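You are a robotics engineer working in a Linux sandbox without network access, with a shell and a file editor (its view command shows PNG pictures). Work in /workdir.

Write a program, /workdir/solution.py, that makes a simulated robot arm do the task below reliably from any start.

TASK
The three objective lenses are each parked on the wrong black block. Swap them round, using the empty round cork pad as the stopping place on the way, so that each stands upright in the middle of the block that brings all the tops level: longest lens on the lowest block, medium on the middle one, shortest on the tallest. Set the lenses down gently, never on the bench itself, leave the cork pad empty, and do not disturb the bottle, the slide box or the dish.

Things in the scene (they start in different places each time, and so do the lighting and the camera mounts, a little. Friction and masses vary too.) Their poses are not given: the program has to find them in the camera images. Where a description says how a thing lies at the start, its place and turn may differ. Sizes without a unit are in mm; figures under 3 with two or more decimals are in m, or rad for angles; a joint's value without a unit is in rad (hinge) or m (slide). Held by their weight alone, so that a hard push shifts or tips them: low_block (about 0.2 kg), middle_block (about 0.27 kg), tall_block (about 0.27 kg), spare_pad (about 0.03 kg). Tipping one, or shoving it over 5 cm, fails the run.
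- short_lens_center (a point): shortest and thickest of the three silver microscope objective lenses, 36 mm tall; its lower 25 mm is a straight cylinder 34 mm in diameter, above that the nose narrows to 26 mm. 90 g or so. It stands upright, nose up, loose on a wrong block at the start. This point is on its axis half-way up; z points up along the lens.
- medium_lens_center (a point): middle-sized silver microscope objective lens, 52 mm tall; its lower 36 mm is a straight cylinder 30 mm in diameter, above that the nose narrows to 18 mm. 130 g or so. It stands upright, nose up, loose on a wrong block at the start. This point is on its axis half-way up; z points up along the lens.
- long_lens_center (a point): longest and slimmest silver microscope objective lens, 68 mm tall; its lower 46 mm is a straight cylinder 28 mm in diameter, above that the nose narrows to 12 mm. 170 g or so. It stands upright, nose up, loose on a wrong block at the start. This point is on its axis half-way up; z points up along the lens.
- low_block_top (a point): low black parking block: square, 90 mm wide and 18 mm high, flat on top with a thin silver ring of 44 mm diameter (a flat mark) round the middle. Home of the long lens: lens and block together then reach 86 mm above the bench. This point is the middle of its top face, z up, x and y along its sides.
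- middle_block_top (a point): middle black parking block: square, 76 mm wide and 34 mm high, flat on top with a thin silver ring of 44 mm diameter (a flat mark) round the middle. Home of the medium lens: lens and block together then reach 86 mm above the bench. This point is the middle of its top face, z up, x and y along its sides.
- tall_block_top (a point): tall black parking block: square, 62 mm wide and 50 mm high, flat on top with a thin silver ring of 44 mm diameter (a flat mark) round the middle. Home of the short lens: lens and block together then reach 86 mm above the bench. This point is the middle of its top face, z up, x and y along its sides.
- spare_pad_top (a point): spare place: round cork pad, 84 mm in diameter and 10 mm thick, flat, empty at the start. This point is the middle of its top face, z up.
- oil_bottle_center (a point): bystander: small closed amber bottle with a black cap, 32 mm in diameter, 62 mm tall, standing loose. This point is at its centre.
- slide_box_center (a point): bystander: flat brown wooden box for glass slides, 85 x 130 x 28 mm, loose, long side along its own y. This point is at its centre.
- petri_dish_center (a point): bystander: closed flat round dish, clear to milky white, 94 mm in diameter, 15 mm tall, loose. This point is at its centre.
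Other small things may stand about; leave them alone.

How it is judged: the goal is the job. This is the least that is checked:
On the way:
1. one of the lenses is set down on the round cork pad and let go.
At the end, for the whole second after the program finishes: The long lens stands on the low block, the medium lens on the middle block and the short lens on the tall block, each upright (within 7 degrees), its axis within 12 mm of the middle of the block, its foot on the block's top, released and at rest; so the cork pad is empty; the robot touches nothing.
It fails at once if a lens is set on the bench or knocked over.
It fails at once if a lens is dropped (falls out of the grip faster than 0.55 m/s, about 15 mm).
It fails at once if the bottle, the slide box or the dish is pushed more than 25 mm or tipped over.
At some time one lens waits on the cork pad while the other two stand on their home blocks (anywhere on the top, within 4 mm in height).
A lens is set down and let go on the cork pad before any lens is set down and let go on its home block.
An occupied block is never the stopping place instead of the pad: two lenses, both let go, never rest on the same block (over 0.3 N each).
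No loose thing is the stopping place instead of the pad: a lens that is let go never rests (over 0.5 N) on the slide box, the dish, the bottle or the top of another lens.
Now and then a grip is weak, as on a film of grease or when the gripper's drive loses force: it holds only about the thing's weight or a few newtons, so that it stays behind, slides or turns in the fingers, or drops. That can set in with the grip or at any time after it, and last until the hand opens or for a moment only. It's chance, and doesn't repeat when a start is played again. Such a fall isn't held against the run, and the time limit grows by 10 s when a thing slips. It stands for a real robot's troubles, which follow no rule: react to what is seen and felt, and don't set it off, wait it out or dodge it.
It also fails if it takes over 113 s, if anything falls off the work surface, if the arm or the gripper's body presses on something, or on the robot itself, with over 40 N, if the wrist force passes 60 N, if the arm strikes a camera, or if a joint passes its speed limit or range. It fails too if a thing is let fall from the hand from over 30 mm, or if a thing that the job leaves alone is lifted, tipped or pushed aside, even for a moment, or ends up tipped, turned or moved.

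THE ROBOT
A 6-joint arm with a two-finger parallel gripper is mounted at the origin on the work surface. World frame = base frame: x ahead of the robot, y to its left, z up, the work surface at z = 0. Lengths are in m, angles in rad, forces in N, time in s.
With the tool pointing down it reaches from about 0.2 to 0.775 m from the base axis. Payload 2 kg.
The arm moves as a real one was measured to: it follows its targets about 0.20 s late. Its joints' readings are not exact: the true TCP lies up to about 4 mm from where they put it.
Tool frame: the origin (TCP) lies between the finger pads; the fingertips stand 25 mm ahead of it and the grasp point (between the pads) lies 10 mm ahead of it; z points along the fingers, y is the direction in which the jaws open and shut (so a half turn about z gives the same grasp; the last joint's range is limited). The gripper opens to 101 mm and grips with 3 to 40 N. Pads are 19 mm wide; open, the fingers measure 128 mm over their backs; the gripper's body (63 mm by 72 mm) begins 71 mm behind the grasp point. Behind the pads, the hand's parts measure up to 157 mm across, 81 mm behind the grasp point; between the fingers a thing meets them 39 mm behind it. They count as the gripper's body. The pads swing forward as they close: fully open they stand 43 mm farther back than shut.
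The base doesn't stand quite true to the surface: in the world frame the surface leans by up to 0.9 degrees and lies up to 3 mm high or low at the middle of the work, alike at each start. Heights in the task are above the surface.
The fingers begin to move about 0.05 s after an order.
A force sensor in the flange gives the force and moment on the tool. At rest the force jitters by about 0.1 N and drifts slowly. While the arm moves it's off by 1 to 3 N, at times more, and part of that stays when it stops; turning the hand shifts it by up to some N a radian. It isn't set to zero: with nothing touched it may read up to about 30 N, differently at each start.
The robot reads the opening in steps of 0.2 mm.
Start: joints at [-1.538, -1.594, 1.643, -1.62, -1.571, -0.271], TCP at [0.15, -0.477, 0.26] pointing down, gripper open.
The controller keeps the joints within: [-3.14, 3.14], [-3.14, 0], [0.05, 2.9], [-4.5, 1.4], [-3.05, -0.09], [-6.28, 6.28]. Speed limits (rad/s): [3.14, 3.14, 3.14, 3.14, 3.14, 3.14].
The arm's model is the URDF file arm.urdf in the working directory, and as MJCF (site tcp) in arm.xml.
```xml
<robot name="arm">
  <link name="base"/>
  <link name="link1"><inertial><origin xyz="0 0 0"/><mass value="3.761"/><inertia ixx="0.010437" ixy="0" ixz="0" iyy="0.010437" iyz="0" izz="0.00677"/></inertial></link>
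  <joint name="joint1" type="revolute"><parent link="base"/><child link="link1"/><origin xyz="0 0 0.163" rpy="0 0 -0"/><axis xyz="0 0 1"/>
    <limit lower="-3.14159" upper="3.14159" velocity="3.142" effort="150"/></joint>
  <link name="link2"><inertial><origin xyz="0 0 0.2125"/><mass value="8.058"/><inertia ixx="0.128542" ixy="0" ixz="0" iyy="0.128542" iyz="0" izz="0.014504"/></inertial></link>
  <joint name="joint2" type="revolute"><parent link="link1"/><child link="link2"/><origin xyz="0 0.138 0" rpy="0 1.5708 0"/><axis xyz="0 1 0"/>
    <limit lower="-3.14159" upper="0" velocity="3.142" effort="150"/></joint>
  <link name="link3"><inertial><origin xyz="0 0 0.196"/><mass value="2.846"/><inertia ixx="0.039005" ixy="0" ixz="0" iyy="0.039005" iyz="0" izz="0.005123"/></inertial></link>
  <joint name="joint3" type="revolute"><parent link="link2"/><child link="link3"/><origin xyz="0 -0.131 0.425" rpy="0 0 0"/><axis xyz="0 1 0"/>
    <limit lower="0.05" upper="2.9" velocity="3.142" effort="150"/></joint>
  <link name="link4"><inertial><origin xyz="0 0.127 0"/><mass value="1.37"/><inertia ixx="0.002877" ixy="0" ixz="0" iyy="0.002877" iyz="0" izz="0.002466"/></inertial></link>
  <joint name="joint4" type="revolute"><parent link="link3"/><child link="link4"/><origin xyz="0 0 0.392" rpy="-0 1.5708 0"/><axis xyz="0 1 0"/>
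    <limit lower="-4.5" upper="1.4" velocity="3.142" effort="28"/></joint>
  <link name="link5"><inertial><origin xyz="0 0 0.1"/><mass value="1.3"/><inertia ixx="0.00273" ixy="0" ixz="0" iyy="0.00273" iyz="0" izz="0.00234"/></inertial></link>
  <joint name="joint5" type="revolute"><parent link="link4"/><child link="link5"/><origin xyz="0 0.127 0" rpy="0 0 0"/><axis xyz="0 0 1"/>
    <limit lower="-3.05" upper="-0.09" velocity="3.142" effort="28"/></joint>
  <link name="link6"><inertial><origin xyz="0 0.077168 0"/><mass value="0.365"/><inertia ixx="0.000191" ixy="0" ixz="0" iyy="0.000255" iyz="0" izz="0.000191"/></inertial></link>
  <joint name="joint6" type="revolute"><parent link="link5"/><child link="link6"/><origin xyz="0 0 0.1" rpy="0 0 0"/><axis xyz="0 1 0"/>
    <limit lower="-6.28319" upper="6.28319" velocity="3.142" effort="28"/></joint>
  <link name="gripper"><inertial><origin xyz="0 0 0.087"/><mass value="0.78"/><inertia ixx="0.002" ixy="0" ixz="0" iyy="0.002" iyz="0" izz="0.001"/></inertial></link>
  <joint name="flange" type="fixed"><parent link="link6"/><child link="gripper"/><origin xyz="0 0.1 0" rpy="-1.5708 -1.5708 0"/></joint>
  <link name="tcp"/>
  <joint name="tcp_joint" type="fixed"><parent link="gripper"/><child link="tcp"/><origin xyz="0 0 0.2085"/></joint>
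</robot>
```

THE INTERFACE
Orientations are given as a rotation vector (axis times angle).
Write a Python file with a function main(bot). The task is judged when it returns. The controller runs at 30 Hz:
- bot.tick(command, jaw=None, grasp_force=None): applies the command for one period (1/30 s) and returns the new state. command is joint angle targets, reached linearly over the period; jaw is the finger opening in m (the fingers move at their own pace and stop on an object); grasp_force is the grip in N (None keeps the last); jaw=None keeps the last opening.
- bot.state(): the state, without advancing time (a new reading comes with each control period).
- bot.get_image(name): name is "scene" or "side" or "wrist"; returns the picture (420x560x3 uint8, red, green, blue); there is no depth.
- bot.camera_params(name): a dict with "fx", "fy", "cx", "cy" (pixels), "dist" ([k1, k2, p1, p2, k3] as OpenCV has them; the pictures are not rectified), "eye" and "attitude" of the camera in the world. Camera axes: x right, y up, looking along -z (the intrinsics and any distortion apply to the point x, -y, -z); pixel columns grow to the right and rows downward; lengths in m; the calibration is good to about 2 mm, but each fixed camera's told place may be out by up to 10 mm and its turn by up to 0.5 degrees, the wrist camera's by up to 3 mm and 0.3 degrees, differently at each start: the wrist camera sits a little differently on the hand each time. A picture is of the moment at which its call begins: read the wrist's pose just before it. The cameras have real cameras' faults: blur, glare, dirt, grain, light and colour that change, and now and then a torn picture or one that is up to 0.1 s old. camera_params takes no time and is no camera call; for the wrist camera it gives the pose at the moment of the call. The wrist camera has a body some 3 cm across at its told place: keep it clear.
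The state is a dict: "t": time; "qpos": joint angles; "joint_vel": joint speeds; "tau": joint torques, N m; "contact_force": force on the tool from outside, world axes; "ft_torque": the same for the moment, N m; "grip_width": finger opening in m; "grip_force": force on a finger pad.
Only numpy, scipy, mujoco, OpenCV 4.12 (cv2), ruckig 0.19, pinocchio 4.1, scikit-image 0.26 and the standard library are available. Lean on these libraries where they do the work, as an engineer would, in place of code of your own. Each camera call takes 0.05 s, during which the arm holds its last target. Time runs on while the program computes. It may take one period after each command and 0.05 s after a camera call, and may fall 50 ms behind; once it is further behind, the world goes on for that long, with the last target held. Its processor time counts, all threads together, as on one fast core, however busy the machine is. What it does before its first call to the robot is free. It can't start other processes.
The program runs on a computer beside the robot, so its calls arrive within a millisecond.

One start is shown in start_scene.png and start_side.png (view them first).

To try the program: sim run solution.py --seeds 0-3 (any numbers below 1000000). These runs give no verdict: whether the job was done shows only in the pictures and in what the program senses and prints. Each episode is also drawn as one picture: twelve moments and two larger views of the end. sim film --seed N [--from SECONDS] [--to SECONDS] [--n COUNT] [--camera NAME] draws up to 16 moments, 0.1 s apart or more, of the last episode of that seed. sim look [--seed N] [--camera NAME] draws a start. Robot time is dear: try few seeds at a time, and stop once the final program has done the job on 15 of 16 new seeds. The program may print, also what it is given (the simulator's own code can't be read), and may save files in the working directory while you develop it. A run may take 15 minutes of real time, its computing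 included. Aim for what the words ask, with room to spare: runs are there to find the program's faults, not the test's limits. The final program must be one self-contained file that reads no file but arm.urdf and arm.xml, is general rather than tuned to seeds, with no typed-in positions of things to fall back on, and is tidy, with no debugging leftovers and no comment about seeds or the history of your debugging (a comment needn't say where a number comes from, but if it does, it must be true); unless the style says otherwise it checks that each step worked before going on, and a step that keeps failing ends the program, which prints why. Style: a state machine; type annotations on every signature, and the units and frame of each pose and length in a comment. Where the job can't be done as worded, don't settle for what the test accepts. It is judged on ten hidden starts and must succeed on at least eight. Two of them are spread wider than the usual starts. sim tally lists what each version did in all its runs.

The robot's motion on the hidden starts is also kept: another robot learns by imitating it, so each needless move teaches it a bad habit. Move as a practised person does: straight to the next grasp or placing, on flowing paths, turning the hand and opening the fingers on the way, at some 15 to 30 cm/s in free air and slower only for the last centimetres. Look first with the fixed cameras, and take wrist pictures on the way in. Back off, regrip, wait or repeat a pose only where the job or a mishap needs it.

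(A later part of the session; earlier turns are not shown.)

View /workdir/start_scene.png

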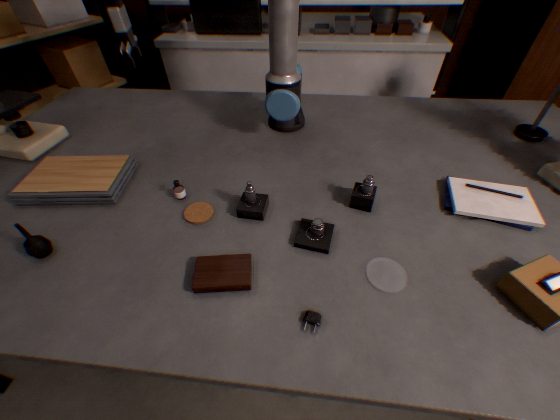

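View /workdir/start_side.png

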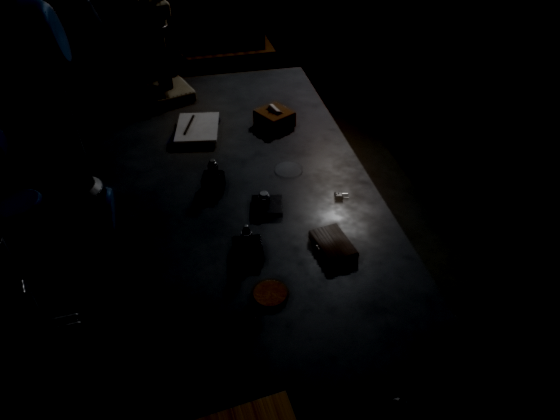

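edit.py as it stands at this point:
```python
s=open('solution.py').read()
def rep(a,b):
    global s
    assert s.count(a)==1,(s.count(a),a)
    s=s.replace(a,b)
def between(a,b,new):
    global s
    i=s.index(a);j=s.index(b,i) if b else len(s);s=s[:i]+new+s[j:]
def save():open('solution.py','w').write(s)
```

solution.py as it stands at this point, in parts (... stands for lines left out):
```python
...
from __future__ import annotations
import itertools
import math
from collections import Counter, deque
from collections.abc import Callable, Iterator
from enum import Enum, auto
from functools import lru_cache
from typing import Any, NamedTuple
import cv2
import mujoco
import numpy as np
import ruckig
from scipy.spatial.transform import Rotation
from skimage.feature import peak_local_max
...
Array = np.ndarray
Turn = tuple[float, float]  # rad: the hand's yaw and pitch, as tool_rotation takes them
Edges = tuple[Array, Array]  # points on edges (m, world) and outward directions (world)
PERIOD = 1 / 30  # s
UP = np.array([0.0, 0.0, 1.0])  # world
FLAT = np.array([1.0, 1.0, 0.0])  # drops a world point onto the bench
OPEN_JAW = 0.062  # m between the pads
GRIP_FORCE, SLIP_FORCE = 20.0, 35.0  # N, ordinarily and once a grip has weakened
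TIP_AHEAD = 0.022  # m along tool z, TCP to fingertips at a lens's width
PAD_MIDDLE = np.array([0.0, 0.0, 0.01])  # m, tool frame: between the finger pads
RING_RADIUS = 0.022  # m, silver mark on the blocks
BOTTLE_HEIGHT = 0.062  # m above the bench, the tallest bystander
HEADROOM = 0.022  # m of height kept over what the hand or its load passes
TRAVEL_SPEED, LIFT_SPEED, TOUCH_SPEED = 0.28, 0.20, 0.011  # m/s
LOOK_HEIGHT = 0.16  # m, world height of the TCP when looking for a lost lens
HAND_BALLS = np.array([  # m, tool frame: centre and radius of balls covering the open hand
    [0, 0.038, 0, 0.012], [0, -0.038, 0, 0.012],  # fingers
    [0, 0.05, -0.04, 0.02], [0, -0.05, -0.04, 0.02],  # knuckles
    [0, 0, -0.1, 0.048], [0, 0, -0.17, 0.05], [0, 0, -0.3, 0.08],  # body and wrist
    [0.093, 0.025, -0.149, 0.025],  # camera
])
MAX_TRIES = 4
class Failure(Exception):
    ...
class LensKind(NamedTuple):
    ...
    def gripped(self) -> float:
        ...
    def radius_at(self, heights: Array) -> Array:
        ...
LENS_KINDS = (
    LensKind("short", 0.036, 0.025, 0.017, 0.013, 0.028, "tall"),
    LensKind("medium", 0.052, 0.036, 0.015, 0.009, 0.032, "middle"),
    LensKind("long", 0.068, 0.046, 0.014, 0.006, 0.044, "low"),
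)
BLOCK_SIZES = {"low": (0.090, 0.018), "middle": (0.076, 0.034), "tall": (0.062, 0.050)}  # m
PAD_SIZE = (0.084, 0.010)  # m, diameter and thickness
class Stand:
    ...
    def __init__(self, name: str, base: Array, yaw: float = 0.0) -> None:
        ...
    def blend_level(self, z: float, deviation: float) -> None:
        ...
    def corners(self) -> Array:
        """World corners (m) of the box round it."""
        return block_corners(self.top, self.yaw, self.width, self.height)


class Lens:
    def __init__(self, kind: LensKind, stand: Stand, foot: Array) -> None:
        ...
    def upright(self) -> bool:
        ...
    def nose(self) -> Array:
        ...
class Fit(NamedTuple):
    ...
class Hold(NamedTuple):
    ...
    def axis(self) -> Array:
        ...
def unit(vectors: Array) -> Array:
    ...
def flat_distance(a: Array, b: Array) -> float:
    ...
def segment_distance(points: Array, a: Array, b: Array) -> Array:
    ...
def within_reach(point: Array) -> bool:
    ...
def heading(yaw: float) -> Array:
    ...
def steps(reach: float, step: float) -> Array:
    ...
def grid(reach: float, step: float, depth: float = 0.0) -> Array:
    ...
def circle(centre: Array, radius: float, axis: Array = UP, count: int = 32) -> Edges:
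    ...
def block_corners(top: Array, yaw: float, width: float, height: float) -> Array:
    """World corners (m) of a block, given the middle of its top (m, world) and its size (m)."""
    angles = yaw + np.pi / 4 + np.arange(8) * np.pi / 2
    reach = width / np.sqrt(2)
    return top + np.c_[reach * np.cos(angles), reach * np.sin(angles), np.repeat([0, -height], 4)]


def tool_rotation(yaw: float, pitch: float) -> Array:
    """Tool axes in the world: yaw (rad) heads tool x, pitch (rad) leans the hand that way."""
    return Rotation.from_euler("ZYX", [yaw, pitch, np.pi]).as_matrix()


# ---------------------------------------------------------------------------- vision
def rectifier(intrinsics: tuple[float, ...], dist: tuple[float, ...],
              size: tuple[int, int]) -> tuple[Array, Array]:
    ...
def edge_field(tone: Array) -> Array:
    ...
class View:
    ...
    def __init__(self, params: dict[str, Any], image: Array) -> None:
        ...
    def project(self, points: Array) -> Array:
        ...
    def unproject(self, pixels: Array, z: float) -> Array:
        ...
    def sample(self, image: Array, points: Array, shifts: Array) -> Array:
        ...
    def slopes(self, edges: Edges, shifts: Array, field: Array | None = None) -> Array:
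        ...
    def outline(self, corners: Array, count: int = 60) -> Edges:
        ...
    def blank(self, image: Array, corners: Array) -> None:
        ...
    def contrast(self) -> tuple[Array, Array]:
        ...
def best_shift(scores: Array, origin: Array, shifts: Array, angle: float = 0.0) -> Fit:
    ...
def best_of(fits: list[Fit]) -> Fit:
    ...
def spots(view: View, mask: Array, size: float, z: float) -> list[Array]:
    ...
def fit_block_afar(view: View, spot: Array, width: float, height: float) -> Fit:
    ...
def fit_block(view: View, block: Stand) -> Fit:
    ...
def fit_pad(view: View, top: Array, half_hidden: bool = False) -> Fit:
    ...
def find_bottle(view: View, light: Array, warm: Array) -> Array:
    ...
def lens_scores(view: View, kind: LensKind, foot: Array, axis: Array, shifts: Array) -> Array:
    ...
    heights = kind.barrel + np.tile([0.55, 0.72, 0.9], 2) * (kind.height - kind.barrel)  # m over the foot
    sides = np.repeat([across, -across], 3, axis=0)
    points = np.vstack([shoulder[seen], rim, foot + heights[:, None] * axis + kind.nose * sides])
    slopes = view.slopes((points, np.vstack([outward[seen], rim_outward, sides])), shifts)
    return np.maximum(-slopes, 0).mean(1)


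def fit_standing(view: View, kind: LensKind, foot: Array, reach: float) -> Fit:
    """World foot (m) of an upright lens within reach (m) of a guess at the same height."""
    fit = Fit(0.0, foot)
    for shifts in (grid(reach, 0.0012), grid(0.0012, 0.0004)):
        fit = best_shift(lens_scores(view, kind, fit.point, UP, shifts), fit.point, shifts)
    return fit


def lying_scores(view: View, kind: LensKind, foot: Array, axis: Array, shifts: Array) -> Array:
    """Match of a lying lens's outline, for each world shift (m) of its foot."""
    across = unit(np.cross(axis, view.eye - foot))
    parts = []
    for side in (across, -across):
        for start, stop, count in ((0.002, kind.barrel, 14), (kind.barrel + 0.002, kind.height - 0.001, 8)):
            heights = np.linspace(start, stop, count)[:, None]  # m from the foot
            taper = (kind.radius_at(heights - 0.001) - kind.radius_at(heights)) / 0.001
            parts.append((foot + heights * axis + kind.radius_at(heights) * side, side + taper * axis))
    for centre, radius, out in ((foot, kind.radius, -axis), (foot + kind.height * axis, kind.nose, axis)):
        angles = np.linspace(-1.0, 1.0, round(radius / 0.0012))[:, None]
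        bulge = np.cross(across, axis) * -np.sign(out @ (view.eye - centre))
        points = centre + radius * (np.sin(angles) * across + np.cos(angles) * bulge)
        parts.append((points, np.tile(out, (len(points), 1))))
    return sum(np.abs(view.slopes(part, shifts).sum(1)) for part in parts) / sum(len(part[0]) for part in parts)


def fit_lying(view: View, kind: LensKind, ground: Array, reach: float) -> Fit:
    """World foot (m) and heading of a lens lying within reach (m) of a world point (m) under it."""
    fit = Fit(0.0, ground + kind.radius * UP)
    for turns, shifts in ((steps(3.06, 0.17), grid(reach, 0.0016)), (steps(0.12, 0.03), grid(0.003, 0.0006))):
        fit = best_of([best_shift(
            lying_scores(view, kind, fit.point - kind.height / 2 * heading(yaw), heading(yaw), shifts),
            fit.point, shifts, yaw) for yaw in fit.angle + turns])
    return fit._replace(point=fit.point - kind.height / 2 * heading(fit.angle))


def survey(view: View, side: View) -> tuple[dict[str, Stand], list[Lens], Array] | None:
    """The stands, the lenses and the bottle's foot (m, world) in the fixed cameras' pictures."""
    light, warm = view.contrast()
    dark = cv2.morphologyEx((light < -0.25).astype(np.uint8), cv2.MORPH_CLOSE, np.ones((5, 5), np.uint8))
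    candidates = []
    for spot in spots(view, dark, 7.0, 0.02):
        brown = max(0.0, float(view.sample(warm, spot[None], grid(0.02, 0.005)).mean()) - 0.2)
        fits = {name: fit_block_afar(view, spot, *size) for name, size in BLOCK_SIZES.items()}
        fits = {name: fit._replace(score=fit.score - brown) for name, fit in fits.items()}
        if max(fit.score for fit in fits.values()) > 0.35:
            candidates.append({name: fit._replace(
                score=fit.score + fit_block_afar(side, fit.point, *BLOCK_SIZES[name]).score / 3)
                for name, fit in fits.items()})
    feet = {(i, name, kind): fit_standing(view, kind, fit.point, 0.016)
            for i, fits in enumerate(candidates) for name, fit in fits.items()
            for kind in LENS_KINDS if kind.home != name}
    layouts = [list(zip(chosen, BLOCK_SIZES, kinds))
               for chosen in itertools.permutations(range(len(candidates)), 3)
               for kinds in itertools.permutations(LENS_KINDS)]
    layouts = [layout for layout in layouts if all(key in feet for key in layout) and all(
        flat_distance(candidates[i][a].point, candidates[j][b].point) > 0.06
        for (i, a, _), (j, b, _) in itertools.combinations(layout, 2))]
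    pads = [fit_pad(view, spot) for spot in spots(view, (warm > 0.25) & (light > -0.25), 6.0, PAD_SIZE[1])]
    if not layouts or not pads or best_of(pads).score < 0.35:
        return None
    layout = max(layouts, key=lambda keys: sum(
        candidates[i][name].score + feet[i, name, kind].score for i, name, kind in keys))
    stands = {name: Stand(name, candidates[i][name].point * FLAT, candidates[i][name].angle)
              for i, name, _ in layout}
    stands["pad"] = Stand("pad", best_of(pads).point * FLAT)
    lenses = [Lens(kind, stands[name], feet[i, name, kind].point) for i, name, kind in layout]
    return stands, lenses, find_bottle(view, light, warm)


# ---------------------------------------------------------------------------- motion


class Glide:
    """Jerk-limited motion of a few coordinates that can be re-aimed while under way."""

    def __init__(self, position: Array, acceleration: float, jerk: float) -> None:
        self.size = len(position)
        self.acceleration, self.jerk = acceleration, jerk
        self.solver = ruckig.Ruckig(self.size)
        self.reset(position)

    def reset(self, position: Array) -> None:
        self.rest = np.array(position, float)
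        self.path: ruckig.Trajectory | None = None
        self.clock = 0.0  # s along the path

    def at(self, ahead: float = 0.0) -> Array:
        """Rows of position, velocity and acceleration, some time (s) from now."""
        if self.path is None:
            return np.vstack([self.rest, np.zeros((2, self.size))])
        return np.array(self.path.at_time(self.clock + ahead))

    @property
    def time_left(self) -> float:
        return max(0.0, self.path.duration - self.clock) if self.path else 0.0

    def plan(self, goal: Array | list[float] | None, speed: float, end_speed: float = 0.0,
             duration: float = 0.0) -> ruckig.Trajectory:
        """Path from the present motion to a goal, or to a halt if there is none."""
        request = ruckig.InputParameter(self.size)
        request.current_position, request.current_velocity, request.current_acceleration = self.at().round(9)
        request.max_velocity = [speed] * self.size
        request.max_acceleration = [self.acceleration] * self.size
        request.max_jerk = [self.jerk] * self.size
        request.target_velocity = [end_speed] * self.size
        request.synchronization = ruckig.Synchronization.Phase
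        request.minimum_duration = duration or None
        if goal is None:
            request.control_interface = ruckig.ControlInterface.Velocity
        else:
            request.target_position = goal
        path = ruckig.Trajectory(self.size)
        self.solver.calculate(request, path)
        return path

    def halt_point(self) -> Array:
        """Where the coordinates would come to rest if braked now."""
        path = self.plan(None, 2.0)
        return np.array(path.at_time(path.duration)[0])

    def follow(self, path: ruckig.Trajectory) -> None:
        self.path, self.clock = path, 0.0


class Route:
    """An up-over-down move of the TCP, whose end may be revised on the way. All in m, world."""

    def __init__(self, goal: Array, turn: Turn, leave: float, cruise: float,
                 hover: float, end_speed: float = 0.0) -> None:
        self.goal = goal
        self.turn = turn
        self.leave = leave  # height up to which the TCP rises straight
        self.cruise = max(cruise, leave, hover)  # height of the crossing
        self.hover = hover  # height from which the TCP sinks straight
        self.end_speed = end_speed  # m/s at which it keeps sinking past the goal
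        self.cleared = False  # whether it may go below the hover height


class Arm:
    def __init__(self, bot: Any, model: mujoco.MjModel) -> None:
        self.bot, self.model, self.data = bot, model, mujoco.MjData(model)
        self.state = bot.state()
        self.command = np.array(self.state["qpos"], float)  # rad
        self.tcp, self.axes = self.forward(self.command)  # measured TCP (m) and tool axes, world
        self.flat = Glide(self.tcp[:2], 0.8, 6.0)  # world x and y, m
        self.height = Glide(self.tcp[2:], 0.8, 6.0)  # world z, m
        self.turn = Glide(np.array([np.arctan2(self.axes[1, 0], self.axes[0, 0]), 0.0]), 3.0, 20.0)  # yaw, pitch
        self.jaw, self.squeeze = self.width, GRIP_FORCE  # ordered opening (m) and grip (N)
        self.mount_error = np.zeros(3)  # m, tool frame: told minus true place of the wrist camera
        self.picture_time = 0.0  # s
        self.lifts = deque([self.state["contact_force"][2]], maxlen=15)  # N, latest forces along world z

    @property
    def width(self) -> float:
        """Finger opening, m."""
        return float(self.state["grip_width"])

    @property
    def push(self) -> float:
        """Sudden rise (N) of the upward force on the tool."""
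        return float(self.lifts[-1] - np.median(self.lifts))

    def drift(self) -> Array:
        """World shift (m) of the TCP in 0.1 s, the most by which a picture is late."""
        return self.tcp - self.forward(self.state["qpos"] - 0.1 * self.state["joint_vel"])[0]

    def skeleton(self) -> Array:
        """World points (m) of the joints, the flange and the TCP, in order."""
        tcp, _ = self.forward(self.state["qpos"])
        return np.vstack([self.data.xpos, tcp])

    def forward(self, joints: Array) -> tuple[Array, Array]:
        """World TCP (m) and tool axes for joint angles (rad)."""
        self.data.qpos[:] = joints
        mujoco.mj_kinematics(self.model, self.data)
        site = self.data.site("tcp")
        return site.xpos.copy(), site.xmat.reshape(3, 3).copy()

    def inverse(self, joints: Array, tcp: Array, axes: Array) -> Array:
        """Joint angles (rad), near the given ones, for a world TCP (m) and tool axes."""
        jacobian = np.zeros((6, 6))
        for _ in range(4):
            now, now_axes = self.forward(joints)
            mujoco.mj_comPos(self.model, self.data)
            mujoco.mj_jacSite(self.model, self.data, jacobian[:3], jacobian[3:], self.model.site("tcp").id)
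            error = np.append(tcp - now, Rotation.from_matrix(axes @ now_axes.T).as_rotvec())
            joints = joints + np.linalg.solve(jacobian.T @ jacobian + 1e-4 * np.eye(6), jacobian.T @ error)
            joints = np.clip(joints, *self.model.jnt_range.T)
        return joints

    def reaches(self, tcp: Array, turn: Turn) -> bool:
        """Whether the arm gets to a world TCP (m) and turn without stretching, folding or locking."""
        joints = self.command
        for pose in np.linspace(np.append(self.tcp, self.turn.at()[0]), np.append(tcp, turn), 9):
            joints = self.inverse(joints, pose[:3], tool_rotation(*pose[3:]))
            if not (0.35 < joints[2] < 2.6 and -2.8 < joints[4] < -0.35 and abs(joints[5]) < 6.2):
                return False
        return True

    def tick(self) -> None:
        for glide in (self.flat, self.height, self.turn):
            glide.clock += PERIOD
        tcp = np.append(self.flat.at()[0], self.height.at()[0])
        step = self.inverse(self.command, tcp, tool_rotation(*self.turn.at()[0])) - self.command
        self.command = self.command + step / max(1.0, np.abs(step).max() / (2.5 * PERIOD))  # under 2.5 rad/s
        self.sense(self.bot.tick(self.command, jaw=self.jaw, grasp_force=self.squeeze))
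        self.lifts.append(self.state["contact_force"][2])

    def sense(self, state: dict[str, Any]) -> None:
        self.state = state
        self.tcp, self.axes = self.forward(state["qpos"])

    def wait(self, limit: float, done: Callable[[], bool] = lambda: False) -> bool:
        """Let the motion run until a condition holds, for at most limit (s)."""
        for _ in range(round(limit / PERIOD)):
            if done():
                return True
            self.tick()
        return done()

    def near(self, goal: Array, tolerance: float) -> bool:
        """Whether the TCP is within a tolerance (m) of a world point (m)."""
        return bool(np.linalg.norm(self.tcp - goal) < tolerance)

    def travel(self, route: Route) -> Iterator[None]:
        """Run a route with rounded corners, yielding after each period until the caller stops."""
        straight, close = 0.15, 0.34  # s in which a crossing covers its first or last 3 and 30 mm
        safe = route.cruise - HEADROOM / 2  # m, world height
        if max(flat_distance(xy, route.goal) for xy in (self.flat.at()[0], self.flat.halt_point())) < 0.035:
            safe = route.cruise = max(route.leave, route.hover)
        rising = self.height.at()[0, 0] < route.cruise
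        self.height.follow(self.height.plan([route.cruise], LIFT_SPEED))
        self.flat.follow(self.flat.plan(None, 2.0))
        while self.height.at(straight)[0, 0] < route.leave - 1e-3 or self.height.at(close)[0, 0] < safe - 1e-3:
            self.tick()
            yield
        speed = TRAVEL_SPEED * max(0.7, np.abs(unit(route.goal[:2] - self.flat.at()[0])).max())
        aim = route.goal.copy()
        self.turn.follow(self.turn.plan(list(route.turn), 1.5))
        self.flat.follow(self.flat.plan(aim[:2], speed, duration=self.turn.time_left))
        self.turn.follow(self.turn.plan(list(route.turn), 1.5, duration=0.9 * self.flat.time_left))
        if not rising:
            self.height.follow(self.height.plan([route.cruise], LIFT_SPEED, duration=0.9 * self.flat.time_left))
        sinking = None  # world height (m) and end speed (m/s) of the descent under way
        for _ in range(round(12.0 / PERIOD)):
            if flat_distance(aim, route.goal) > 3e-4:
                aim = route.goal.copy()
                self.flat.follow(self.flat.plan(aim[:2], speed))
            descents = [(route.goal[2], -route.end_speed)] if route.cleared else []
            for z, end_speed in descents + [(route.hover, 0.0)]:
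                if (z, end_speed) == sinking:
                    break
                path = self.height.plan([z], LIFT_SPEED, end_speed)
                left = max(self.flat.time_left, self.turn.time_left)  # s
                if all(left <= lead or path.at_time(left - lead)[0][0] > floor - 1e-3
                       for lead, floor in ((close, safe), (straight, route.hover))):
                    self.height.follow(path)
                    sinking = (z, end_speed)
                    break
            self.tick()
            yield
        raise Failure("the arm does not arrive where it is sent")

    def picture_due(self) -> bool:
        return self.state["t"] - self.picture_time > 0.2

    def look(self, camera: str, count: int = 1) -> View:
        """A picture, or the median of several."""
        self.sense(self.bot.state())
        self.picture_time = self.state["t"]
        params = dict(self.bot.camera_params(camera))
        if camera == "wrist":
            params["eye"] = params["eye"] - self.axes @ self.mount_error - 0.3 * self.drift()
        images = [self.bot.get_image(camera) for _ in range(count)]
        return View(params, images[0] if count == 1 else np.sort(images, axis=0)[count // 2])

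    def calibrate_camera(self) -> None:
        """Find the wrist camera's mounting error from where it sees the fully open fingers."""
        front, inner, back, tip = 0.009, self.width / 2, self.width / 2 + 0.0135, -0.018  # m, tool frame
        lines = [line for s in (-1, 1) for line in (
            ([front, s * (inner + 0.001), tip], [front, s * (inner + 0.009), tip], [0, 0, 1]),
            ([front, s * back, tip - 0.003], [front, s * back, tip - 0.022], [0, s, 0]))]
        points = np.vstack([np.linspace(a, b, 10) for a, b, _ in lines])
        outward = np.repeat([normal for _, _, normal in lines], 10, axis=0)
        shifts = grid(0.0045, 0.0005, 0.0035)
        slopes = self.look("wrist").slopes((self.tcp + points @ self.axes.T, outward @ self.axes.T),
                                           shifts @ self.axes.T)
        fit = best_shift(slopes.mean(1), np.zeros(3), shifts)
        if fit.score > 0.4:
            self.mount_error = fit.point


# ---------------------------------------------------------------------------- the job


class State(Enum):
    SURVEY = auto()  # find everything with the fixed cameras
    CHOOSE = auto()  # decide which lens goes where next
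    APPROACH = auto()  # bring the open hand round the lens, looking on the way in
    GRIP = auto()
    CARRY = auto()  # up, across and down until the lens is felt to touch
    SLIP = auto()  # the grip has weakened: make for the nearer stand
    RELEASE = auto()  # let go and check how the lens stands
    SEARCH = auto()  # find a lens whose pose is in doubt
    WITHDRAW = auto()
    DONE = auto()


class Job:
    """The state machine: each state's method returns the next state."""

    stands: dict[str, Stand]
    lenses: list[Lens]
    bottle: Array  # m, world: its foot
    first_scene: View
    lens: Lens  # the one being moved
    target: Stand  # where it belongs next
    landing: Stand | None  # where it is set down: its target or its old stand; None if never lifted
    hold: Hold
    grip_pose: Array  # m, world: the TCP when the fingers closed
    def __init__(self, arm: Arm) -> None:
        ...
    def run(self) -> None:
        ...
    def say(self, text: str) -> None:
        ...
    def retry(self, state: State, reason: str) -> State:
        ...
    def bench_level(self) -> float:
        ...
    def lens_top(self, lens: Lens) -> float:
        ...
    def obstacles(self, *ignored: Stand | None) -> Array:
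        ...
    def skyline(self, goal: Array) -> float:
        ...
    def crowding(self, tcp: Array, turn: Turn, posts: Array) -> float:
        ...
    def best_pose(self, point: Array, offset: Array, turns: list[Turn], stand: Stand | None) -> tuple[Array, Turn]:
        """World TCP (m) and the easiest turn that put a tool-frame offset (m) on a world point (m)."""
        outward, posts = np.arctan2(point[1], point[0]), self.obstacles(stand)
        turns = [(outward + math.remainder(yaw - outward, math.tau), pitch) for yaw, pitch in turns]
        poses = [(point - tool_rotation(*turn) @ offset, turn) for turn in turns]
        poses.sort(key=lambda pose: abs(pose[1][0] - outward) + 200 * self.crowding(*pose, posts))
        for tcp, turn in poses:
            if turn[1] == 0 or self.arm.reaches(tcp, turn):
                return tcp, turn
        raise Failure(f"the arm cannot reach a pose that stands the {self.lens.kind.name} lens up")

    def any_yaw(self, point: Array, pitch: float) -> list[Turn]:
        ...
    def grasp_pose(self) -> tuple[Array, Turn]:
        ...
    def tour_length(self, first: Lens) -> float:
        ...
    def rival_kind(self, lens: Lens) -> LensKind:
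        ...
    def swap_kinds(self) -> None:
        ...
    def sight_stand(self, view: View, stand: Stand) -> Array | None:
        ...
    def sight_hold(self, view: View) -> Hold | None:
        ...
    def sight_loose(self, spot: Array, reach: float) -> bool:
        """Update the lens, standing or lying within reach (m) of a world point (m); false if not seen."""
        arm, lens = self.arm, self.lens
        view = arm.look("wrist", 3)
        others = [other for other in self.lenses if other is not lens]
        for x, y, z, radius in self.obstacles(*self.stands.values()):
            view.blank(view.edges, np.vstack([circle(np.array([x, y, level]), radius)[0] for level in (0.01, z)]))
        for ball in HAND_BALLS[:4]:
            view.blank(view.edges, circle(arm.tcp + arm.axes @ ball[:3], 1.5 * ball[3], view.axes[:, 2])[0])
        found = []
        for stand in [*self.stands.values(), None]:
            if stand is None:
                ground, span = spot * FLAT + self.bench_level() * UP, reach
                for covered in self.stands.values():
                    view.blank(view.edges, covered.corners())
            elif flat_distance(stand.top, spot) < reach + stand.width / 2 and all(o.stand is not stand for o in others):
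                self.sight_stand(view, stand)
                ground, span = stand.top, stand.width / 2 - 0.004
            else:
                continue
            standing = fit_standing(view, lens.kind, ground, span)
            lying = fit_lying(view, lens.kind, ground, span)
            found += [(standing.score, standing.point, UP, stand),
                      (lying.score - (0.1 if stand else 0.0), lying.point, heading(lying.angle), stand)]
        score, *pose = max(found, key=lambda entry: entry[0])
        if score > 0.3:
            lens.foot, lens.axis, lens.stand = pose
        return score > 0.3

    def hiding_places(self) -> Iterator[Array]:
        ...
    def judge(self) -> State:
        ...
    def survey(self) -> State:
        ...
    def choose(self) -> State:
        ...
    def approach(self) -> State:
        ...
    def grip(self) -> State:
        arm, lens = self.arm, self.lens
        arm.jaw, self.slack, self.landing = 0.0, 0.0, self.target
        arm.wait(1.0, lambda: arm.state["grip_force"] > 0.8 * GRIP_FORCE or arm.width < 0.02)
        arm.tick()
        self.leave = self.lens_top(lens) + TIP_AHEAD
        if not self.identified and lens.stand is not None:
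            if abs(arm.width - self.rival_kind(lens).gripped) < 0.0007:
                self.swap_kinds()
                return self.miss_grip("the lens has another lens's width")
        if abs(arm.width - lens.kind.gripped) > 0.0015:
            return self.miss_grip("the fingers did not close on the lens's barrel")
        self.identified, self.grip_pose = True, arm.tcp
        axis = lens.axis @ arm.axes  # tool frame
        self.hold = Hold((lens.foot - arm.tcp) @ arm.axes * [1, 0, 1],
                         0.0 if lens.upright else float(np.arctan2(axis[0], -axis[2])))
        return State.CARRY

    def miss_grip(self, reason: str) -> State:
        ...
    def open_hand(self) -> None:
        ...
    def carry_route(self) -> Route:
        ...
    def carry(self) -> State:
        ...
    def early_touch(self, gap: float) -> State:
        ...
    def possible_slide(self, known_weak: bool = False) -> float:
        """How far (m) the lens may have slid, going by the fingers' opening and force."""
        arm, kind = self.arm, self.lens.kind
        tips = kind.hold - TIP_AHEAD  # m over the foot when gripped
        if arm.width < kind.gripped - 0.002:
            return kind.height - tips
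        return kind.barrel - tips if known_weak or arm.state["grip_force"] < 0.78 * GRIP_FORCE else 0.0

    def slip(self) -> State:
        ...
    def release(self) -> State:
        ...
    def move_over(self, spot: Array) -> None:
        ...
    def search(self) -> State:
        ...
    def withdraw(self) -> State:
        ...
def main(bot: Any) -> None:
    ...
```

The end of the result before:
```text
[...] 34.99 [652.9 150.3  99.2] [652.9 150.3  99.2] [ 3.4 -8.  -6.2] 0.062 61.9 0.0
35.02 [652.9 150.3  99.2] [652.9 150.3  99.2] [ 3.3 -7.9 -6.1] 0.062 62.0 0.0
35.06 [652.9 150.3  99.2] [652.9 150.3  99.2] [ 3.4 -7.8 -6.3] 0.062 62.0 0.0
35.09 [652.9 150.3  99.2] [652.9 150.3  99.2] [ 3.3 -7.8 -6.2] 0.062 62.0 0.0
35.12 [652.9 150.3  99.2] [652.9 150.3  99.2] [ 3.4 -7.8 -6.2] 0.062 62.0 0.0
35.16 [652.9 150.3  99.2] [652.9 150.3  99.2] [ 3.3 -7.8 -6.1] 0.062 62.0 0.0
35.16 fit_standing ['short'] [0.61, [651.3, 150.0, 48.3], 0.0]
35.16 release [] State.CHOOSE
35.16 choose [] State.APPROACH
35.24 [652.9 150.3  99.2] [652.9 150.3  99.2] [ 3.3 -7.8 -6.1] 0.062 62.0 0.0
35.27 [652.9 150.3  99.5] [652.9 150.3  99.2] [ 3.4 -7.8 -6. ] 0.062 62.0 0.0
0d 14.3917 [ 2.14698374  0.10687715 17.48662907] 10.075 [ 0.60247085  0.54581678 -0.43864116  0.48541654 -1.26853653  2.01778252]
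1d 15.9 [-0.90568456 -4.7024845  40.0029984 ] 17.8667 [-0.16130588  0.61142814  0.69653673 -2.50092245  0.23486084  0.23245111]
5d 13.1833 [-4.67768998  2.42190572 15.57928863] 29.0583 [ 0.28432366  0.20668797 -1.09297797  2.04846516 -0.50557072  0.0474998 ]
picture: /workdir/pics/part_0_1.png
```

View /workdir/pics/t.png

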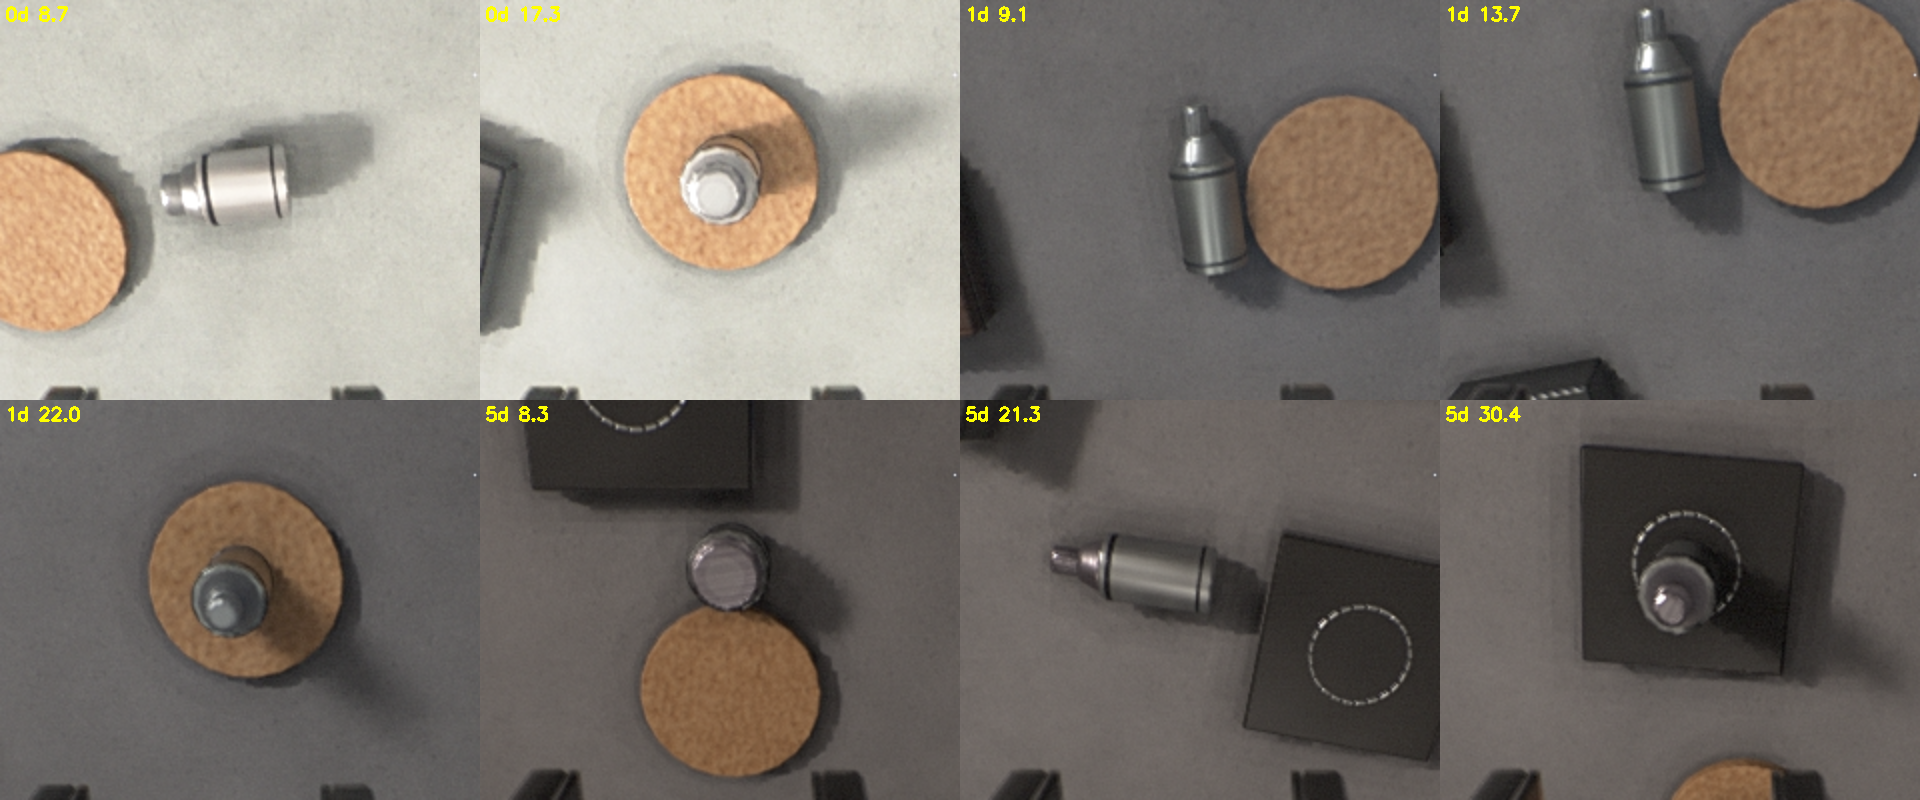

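```bash
cd /workdir; cat > t9.py <<'E'
from solution import *
import pickle
np.set_printoptions(precision=1,suppress=True,linewidth=250)
K={k.name:k for k in LENS_KINDS}
for s,t,k,f,y in(('0d',8.66,'medium',[571.3,-171.4,14.5],1.39),('1d',13.6,'long',[663.1,-187.9,14],-.17)):
    L=pickle.load(open(f'data/r{s}.pkl','rb'));I=min((e for e in L if e[0]=='img'),key=lambda e:abs(e[1]-t));v=View(I[3],I[4]);k=K[k]
    ft=fit_lying(v,k,(np.array(f)/1e3+k.height/2*heading(y))*FLAT,.01);a=heading(ft.angle);up=np.cross(unit(np.cross(a,v.eye-ft.point)),a)
    h=np.arange(-.004,k.height+.005,.001)
    g=v.sample(v.rgb[...,1].copy(),ft.point+h[:,None]*a+k.radius_at(h)[:,None]*up,np.zeros((1,3)))[0]
    print(ft,' '.join('%d:%d'%(round(x*1e3),q) for x,q in zip(h,g)))
E
python t9.py
```

```text
Fit(score=0.39263013005256653, point=array([ 0.6, -0.2,  0. ]), angle=np.float64(1.4200000000000002)) -4:105 -3:109 -2:142 -1:198 0:202 1:203 2:180 3:97 4:143 5:205 6:209 7:209 8:207 9:206 10:207 11:206 12:209 13:210 14:211 15:210 16:209 17:210 18:213 19:214 20:216 21:215 22:218 23:217 24:217 25:218 26:217 27:217 28:221 29:215 30:127 31:72 32:136 33:214 34:191 35:153 36:128 37:120 38:121 39:125 40:130 41:132 42:124 43:114 44:114 45:120 46:122 47:129 48:134 49:132 50:137 51:163 52:177 53:179 54:184 55:192 56:192
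Fit(score=0.46133944392204285, point=array([ 0.7, -0.2,  0. ]), angle=np.float64(-0.17)) -4:68 -3:114 -2:135 -1:133 0:105 1:77 2:107 3:129 4:128 5:127 6:126 7:124 8:123 9:125 10:124 11:126 12:126 13:125 14:125 15:124 16:126 17:124 18:126 19:126 20:125 21:126 22:127 23:128 24:129 25:131 26:131 27:132 28:130 29:131 30:131 31:131 32:129 33:127 34:128 35:127 36:133 37:128 38:85 39:65 40:95 41:134 42:122 43:102 44:118 45:131 46:139 47:146 48:156 49:168 50:182 51:168 52:137 53:129 54:108 55:98 56:106 57:115 58:123 59:119 60:119 61:121 62:126 63:172 64:229 65:192 66:95 67:82 68:92 69:101 70:102 71:100 72:100 73:102
```

```bash
cd /workdir; python - <<'E'
from edit import *
between("    for centre, radius, out in ((foot","def fit_lying",'''    outline = sum(np.abs(view.slopes(part, shifts).sum(1)) for part in parts) / sum(len(part[0]) for part in parts)
    angles = np.linspace(-1.0, 1.0, 10)[:, None]
    arc = foot + kind.radius * (np.sin(angles) * across + np.cos(angles) * np.cross(across, axis))
    bands = [sum(view.slopes((arc + (height + 0.0011 * way) * axis, way * axis), shifts).mean(1) for way in (-1, 1)) / 2
             for height in (BAND_INSET, kind.barrel - BAND_INSET)]
    return (outline + np.minimum(*bands)) / 2


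''')
rep("lying lens's outline, for","lying lens's outline and two dark bands, for")
rep("grid(reach, 0.0016)","grid(reach, 0.0013)")
rep("BOTTLE_HEIGHT = 0.062","BAND_INSET = 0.004  # m from either end of a lens's barrel to its dark band\nBOTTLE_HEIGHT = 0.062")
rep('''        """World corners (m) of the box round it."""
''','''        """World points (m) whose hull is its body."""
        if self.name == "pad":
            return post_corners(self.top, self.width / 2)
''')
rep('''def tool_rotation(''','''def post_corners(top: Array, radius: float) -> Array:
    """World rim points (m) of a cylinder of a radius (m) from the bench up to a world point (m)."""
    return np.vstack([circle(top, radius)[0], circle(top * FLAT, radius)[0]])


def tool_rotation(''')
between("        for x, y, z, radius in self.obstacles(","        for ball in",'''        for post in self.obstacles(*self.stands.values()):
            view.blank(view.edges, post_corners(post[:3], post[3]))
''')
rep("(lying.score - (0.1 if stand else 0.0), lying","(lying.score, lying")
s=__import__('edit');s.s=s.s.replace("list(route.turn), 1.5","list(route.turn), TURN_SPEED")
rep("LOOK_HEIGHT = 0.16","TURN_SPEED = 0.9  # rad/s of the hand's yaw and pitch\nLOOK_HEIGHT = 0.16")
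rep("(2.5 * PERIOD))  # under 2.5","(2.2 * PERIOD))  # under 2.2")
rep("0.35 < joints[2] < 2.6","0.45 < joints[2] < 2.6")
between("        outward, posts = np.arctan2(point[1]","        for tcp, turn in poses",'''        leaning = turns[0][1] != 0
        easy = self.arm.turn.at()[0, 0] if leaning else np.arctan2(point[1], point[0])  # rad, yaw
        posts = self.obstacles(stand)
        turns = [(easy + math.remainder(yaw - easy, math.tau), pitch) for yaw, pitch in turns]
        poses = [(point - tool_rotation(*turn) @ offset, turn) for turn in turns]
        poses.sort(key=lambda pose: abs(pose[1][0] - easy) + 200 * self.crowding(*pose, posts))
''')
rep("if turn[1] == 0 or self.arm","if not leaning or self.arm")
rep('''        arm.jaw, self.slack, self.landing = 0.0, 0.0, self.target
        arm.wait(1.0, lambda: arm.state["grip_force"] > 0.8 * GRIP_FORCE or arm.width < 0.02)
        arm.tick()
''','''        arm.close()
        self.slack, self.landing, self.firmness = 0.0, self.target, arm.state["grip_force"]
''')
rep('''    def near(''','''    def close(self) -> None:
        """Close the fingers until they stop, giving way upward if they swing onto something."""
        self.jaw, self.squeeze = 0.0, GRIP_FORCE
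        free = np.median(self.lifts)  # N
        for _ in range(round(1.0 / PERIOD)):
            before = self.width  # m
            self.tick()
            if self.lifts[-1] - free > 10.0:
                self.height.reset(self.height.at()[0] + 0.001)
            if self.width < 0.02 or (self.state["grip_force"] > GRIP_FORCE / 2 and before - self.width < 0.0003):
                return

    def near(''')
rep('''        return kind.barrel - tips if known_weak or arm.state["grip_force"] < 0.78 * GRIP_FORCE else 0.0''','''        sagging = arm.state["grip_force"] < max(self.firmness - 0.9, 0.75 * GRIP_FORCE)
        return kind.barrel - tips if known_weak or sagging else 0.0''')
rep("    grip_pose: Array ","    firmness: float  # N on a pad when the fingers closed\n    grip_pose: Array ")
save()
E
cat > t9.py <<'E'
from solution import *
import pickle,sys,time
np.set_printoptions(precision=1,suppress=True,linewidth=250)
K={k.name:k for k in LENS_KINDS}
for s in sys.argv[1:]:
    L=pickle.load(open(f'data/r{s}.pkl','rb'));c=[]
    for e in L:
        if e[0]=='img':I=e;c=[]
        if e[0]=='call' and e[2] in('fit_standing','fit_lying'):c.append(e)
        if e[0]=='call' and e[2]=='search':
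            b=max(c,key=lambda e:e[4][0]);k=K[b[3][0]];p=np.array(b[4][1])/1e3
            if b[2]=='fit_lying':p=p+heading(b[4][2])*k.height/2-k.radius*UP
            v=View(I[3],I[4]);t=time.time();l=fit_lying(v,k,p,.04);print(s,b[2],b[4],'| lying %.2f'%l.score,l.point*1e3,'%.2f'%l.angle,'standing %.2f'%fit_standing(v,k,p,.04).score,'%.2f'%(time.time()-t))
E
python t9.py 0d 1d 5d; . ./inj.sh; inj 2 "{1:('drop',1.3),3:('drop',1.2)}";  inj 3 "{2:('drop',1.3),4:('drop',1.0)}"
```

```text
0d fit_lying [0.4, [571.3, -171.4, 14.5], 1.39] | lying 0.46 [ 574.8 -136.5   14.5] -1.76 standing 0.35 0.15
0d fit_standing [0.46, [572.7, -55.4, 9.5], 0.0] | lying 0.21 [597.9 -41.   24.5] -1.59 standing 0.47 0.15
1d fit_lying [0.36, [662.5, -192.1, 14.0], -0.17] | lying 0.49 [ 659.  -189.9   14. ] -0.14 standing 0.35 0.15
1d fit_lying [0.46, [663.1, -187.9, 14.0], -0.17] | lying 0.51 [ 659.7 -185.7   14. ] -0.14 standing 0.33 0.15
1d fit_standing [0.45, [676.7, -245.0, 10.0], 0.0] | lying 0.22 [ 703.8 -268.4   24. ] -2.89 standing 0.45 0.16
5d fit_lying [0.35, [523.1, -116.1, 33.7], 1.39] | lying 0.25 [494.3 -90.6  33.7] -2.01 standing 0.37 0.16
5d fit_lying [0.41, [594.1, -16.5, 12.8], 1.39] | lying 0.52 [603.  -19.3  12.8] 1.42 standing 0.29 0.15
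5d fit_standing [0.48, [563.8, -80.7, 17.1], 0.0] | lying 0.18 [ 541.4 -134.5   31.1] 1.33 standing 0.47 0.15
seed 2: ran (46.18 s, 2.81 s of it while the program computed)
  peaks (forces smoothed over 0.04 s; joint_speed as a share of its limit): {'wrist_N': 13.35, 'joint_speed': 0.47}
      5.5 s  the grip on the medium lens is slipping
      5.7 s  the grip on the medium lens is slipping
      5.9 s  medium lens has left the fingers
      7.8 s  medium lens does not yet stand in the middle of pad
     12.5 s  the grip on the medium lens is slipping
     20.5 s  medium lens stands on pad, 1.6 mm from the middle
     24.4 s  the grip on the short lens is slipping
     24.6 s  the grip on the short lens is slipping
     24.8 s  short lens has left the fingers
     28.0 s  short lens does not yet stand in the middle of tall
     32.3 s  short lens stands on tall, 0.5 mm from the middle
     38.9 s  long lens stands on low, 1.0 mm from the middle
     43.9 s  medium lens stands on middle, 1.2 mm from the middle
     44.8 s  all three lenses are home
seed 2 drawn, picture: /workdir/pics/film_54_2.png
seed 3: ran (32.57 s, 2.02 s of it while the program computed)
  peaks (forces smoothed over 0.04 s; joint_speed as a share of its limit): {'wrist_N': 8.84, 'joint_speed': 0.29}
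      8.6 s  medium lens stands on pad, 1.3 mm from the middle
     13.4 s  the grip on the short lens is slipping
     13.7 s  the grip on the short lens is slipping
     13.8 s  short lens has left the fingers
     16.1 s  short lens does not yet stand in the middle of tall
     21.6 s  short lens stands on tall, 0.4 mm from the middle
     25.8 s  the grip on the long lens is slipping
     26.1 s  the grip on the long lens is slipping
     26.2 s  long lens has left the fingers
     30.7 s  long lens does not yet stand in the middle of low
     30.7 s  giving up: the arm cannot reach a pose that stands the long lens up
seed 3 drawn, picture: /workdir/pics/film_55_3.png
```

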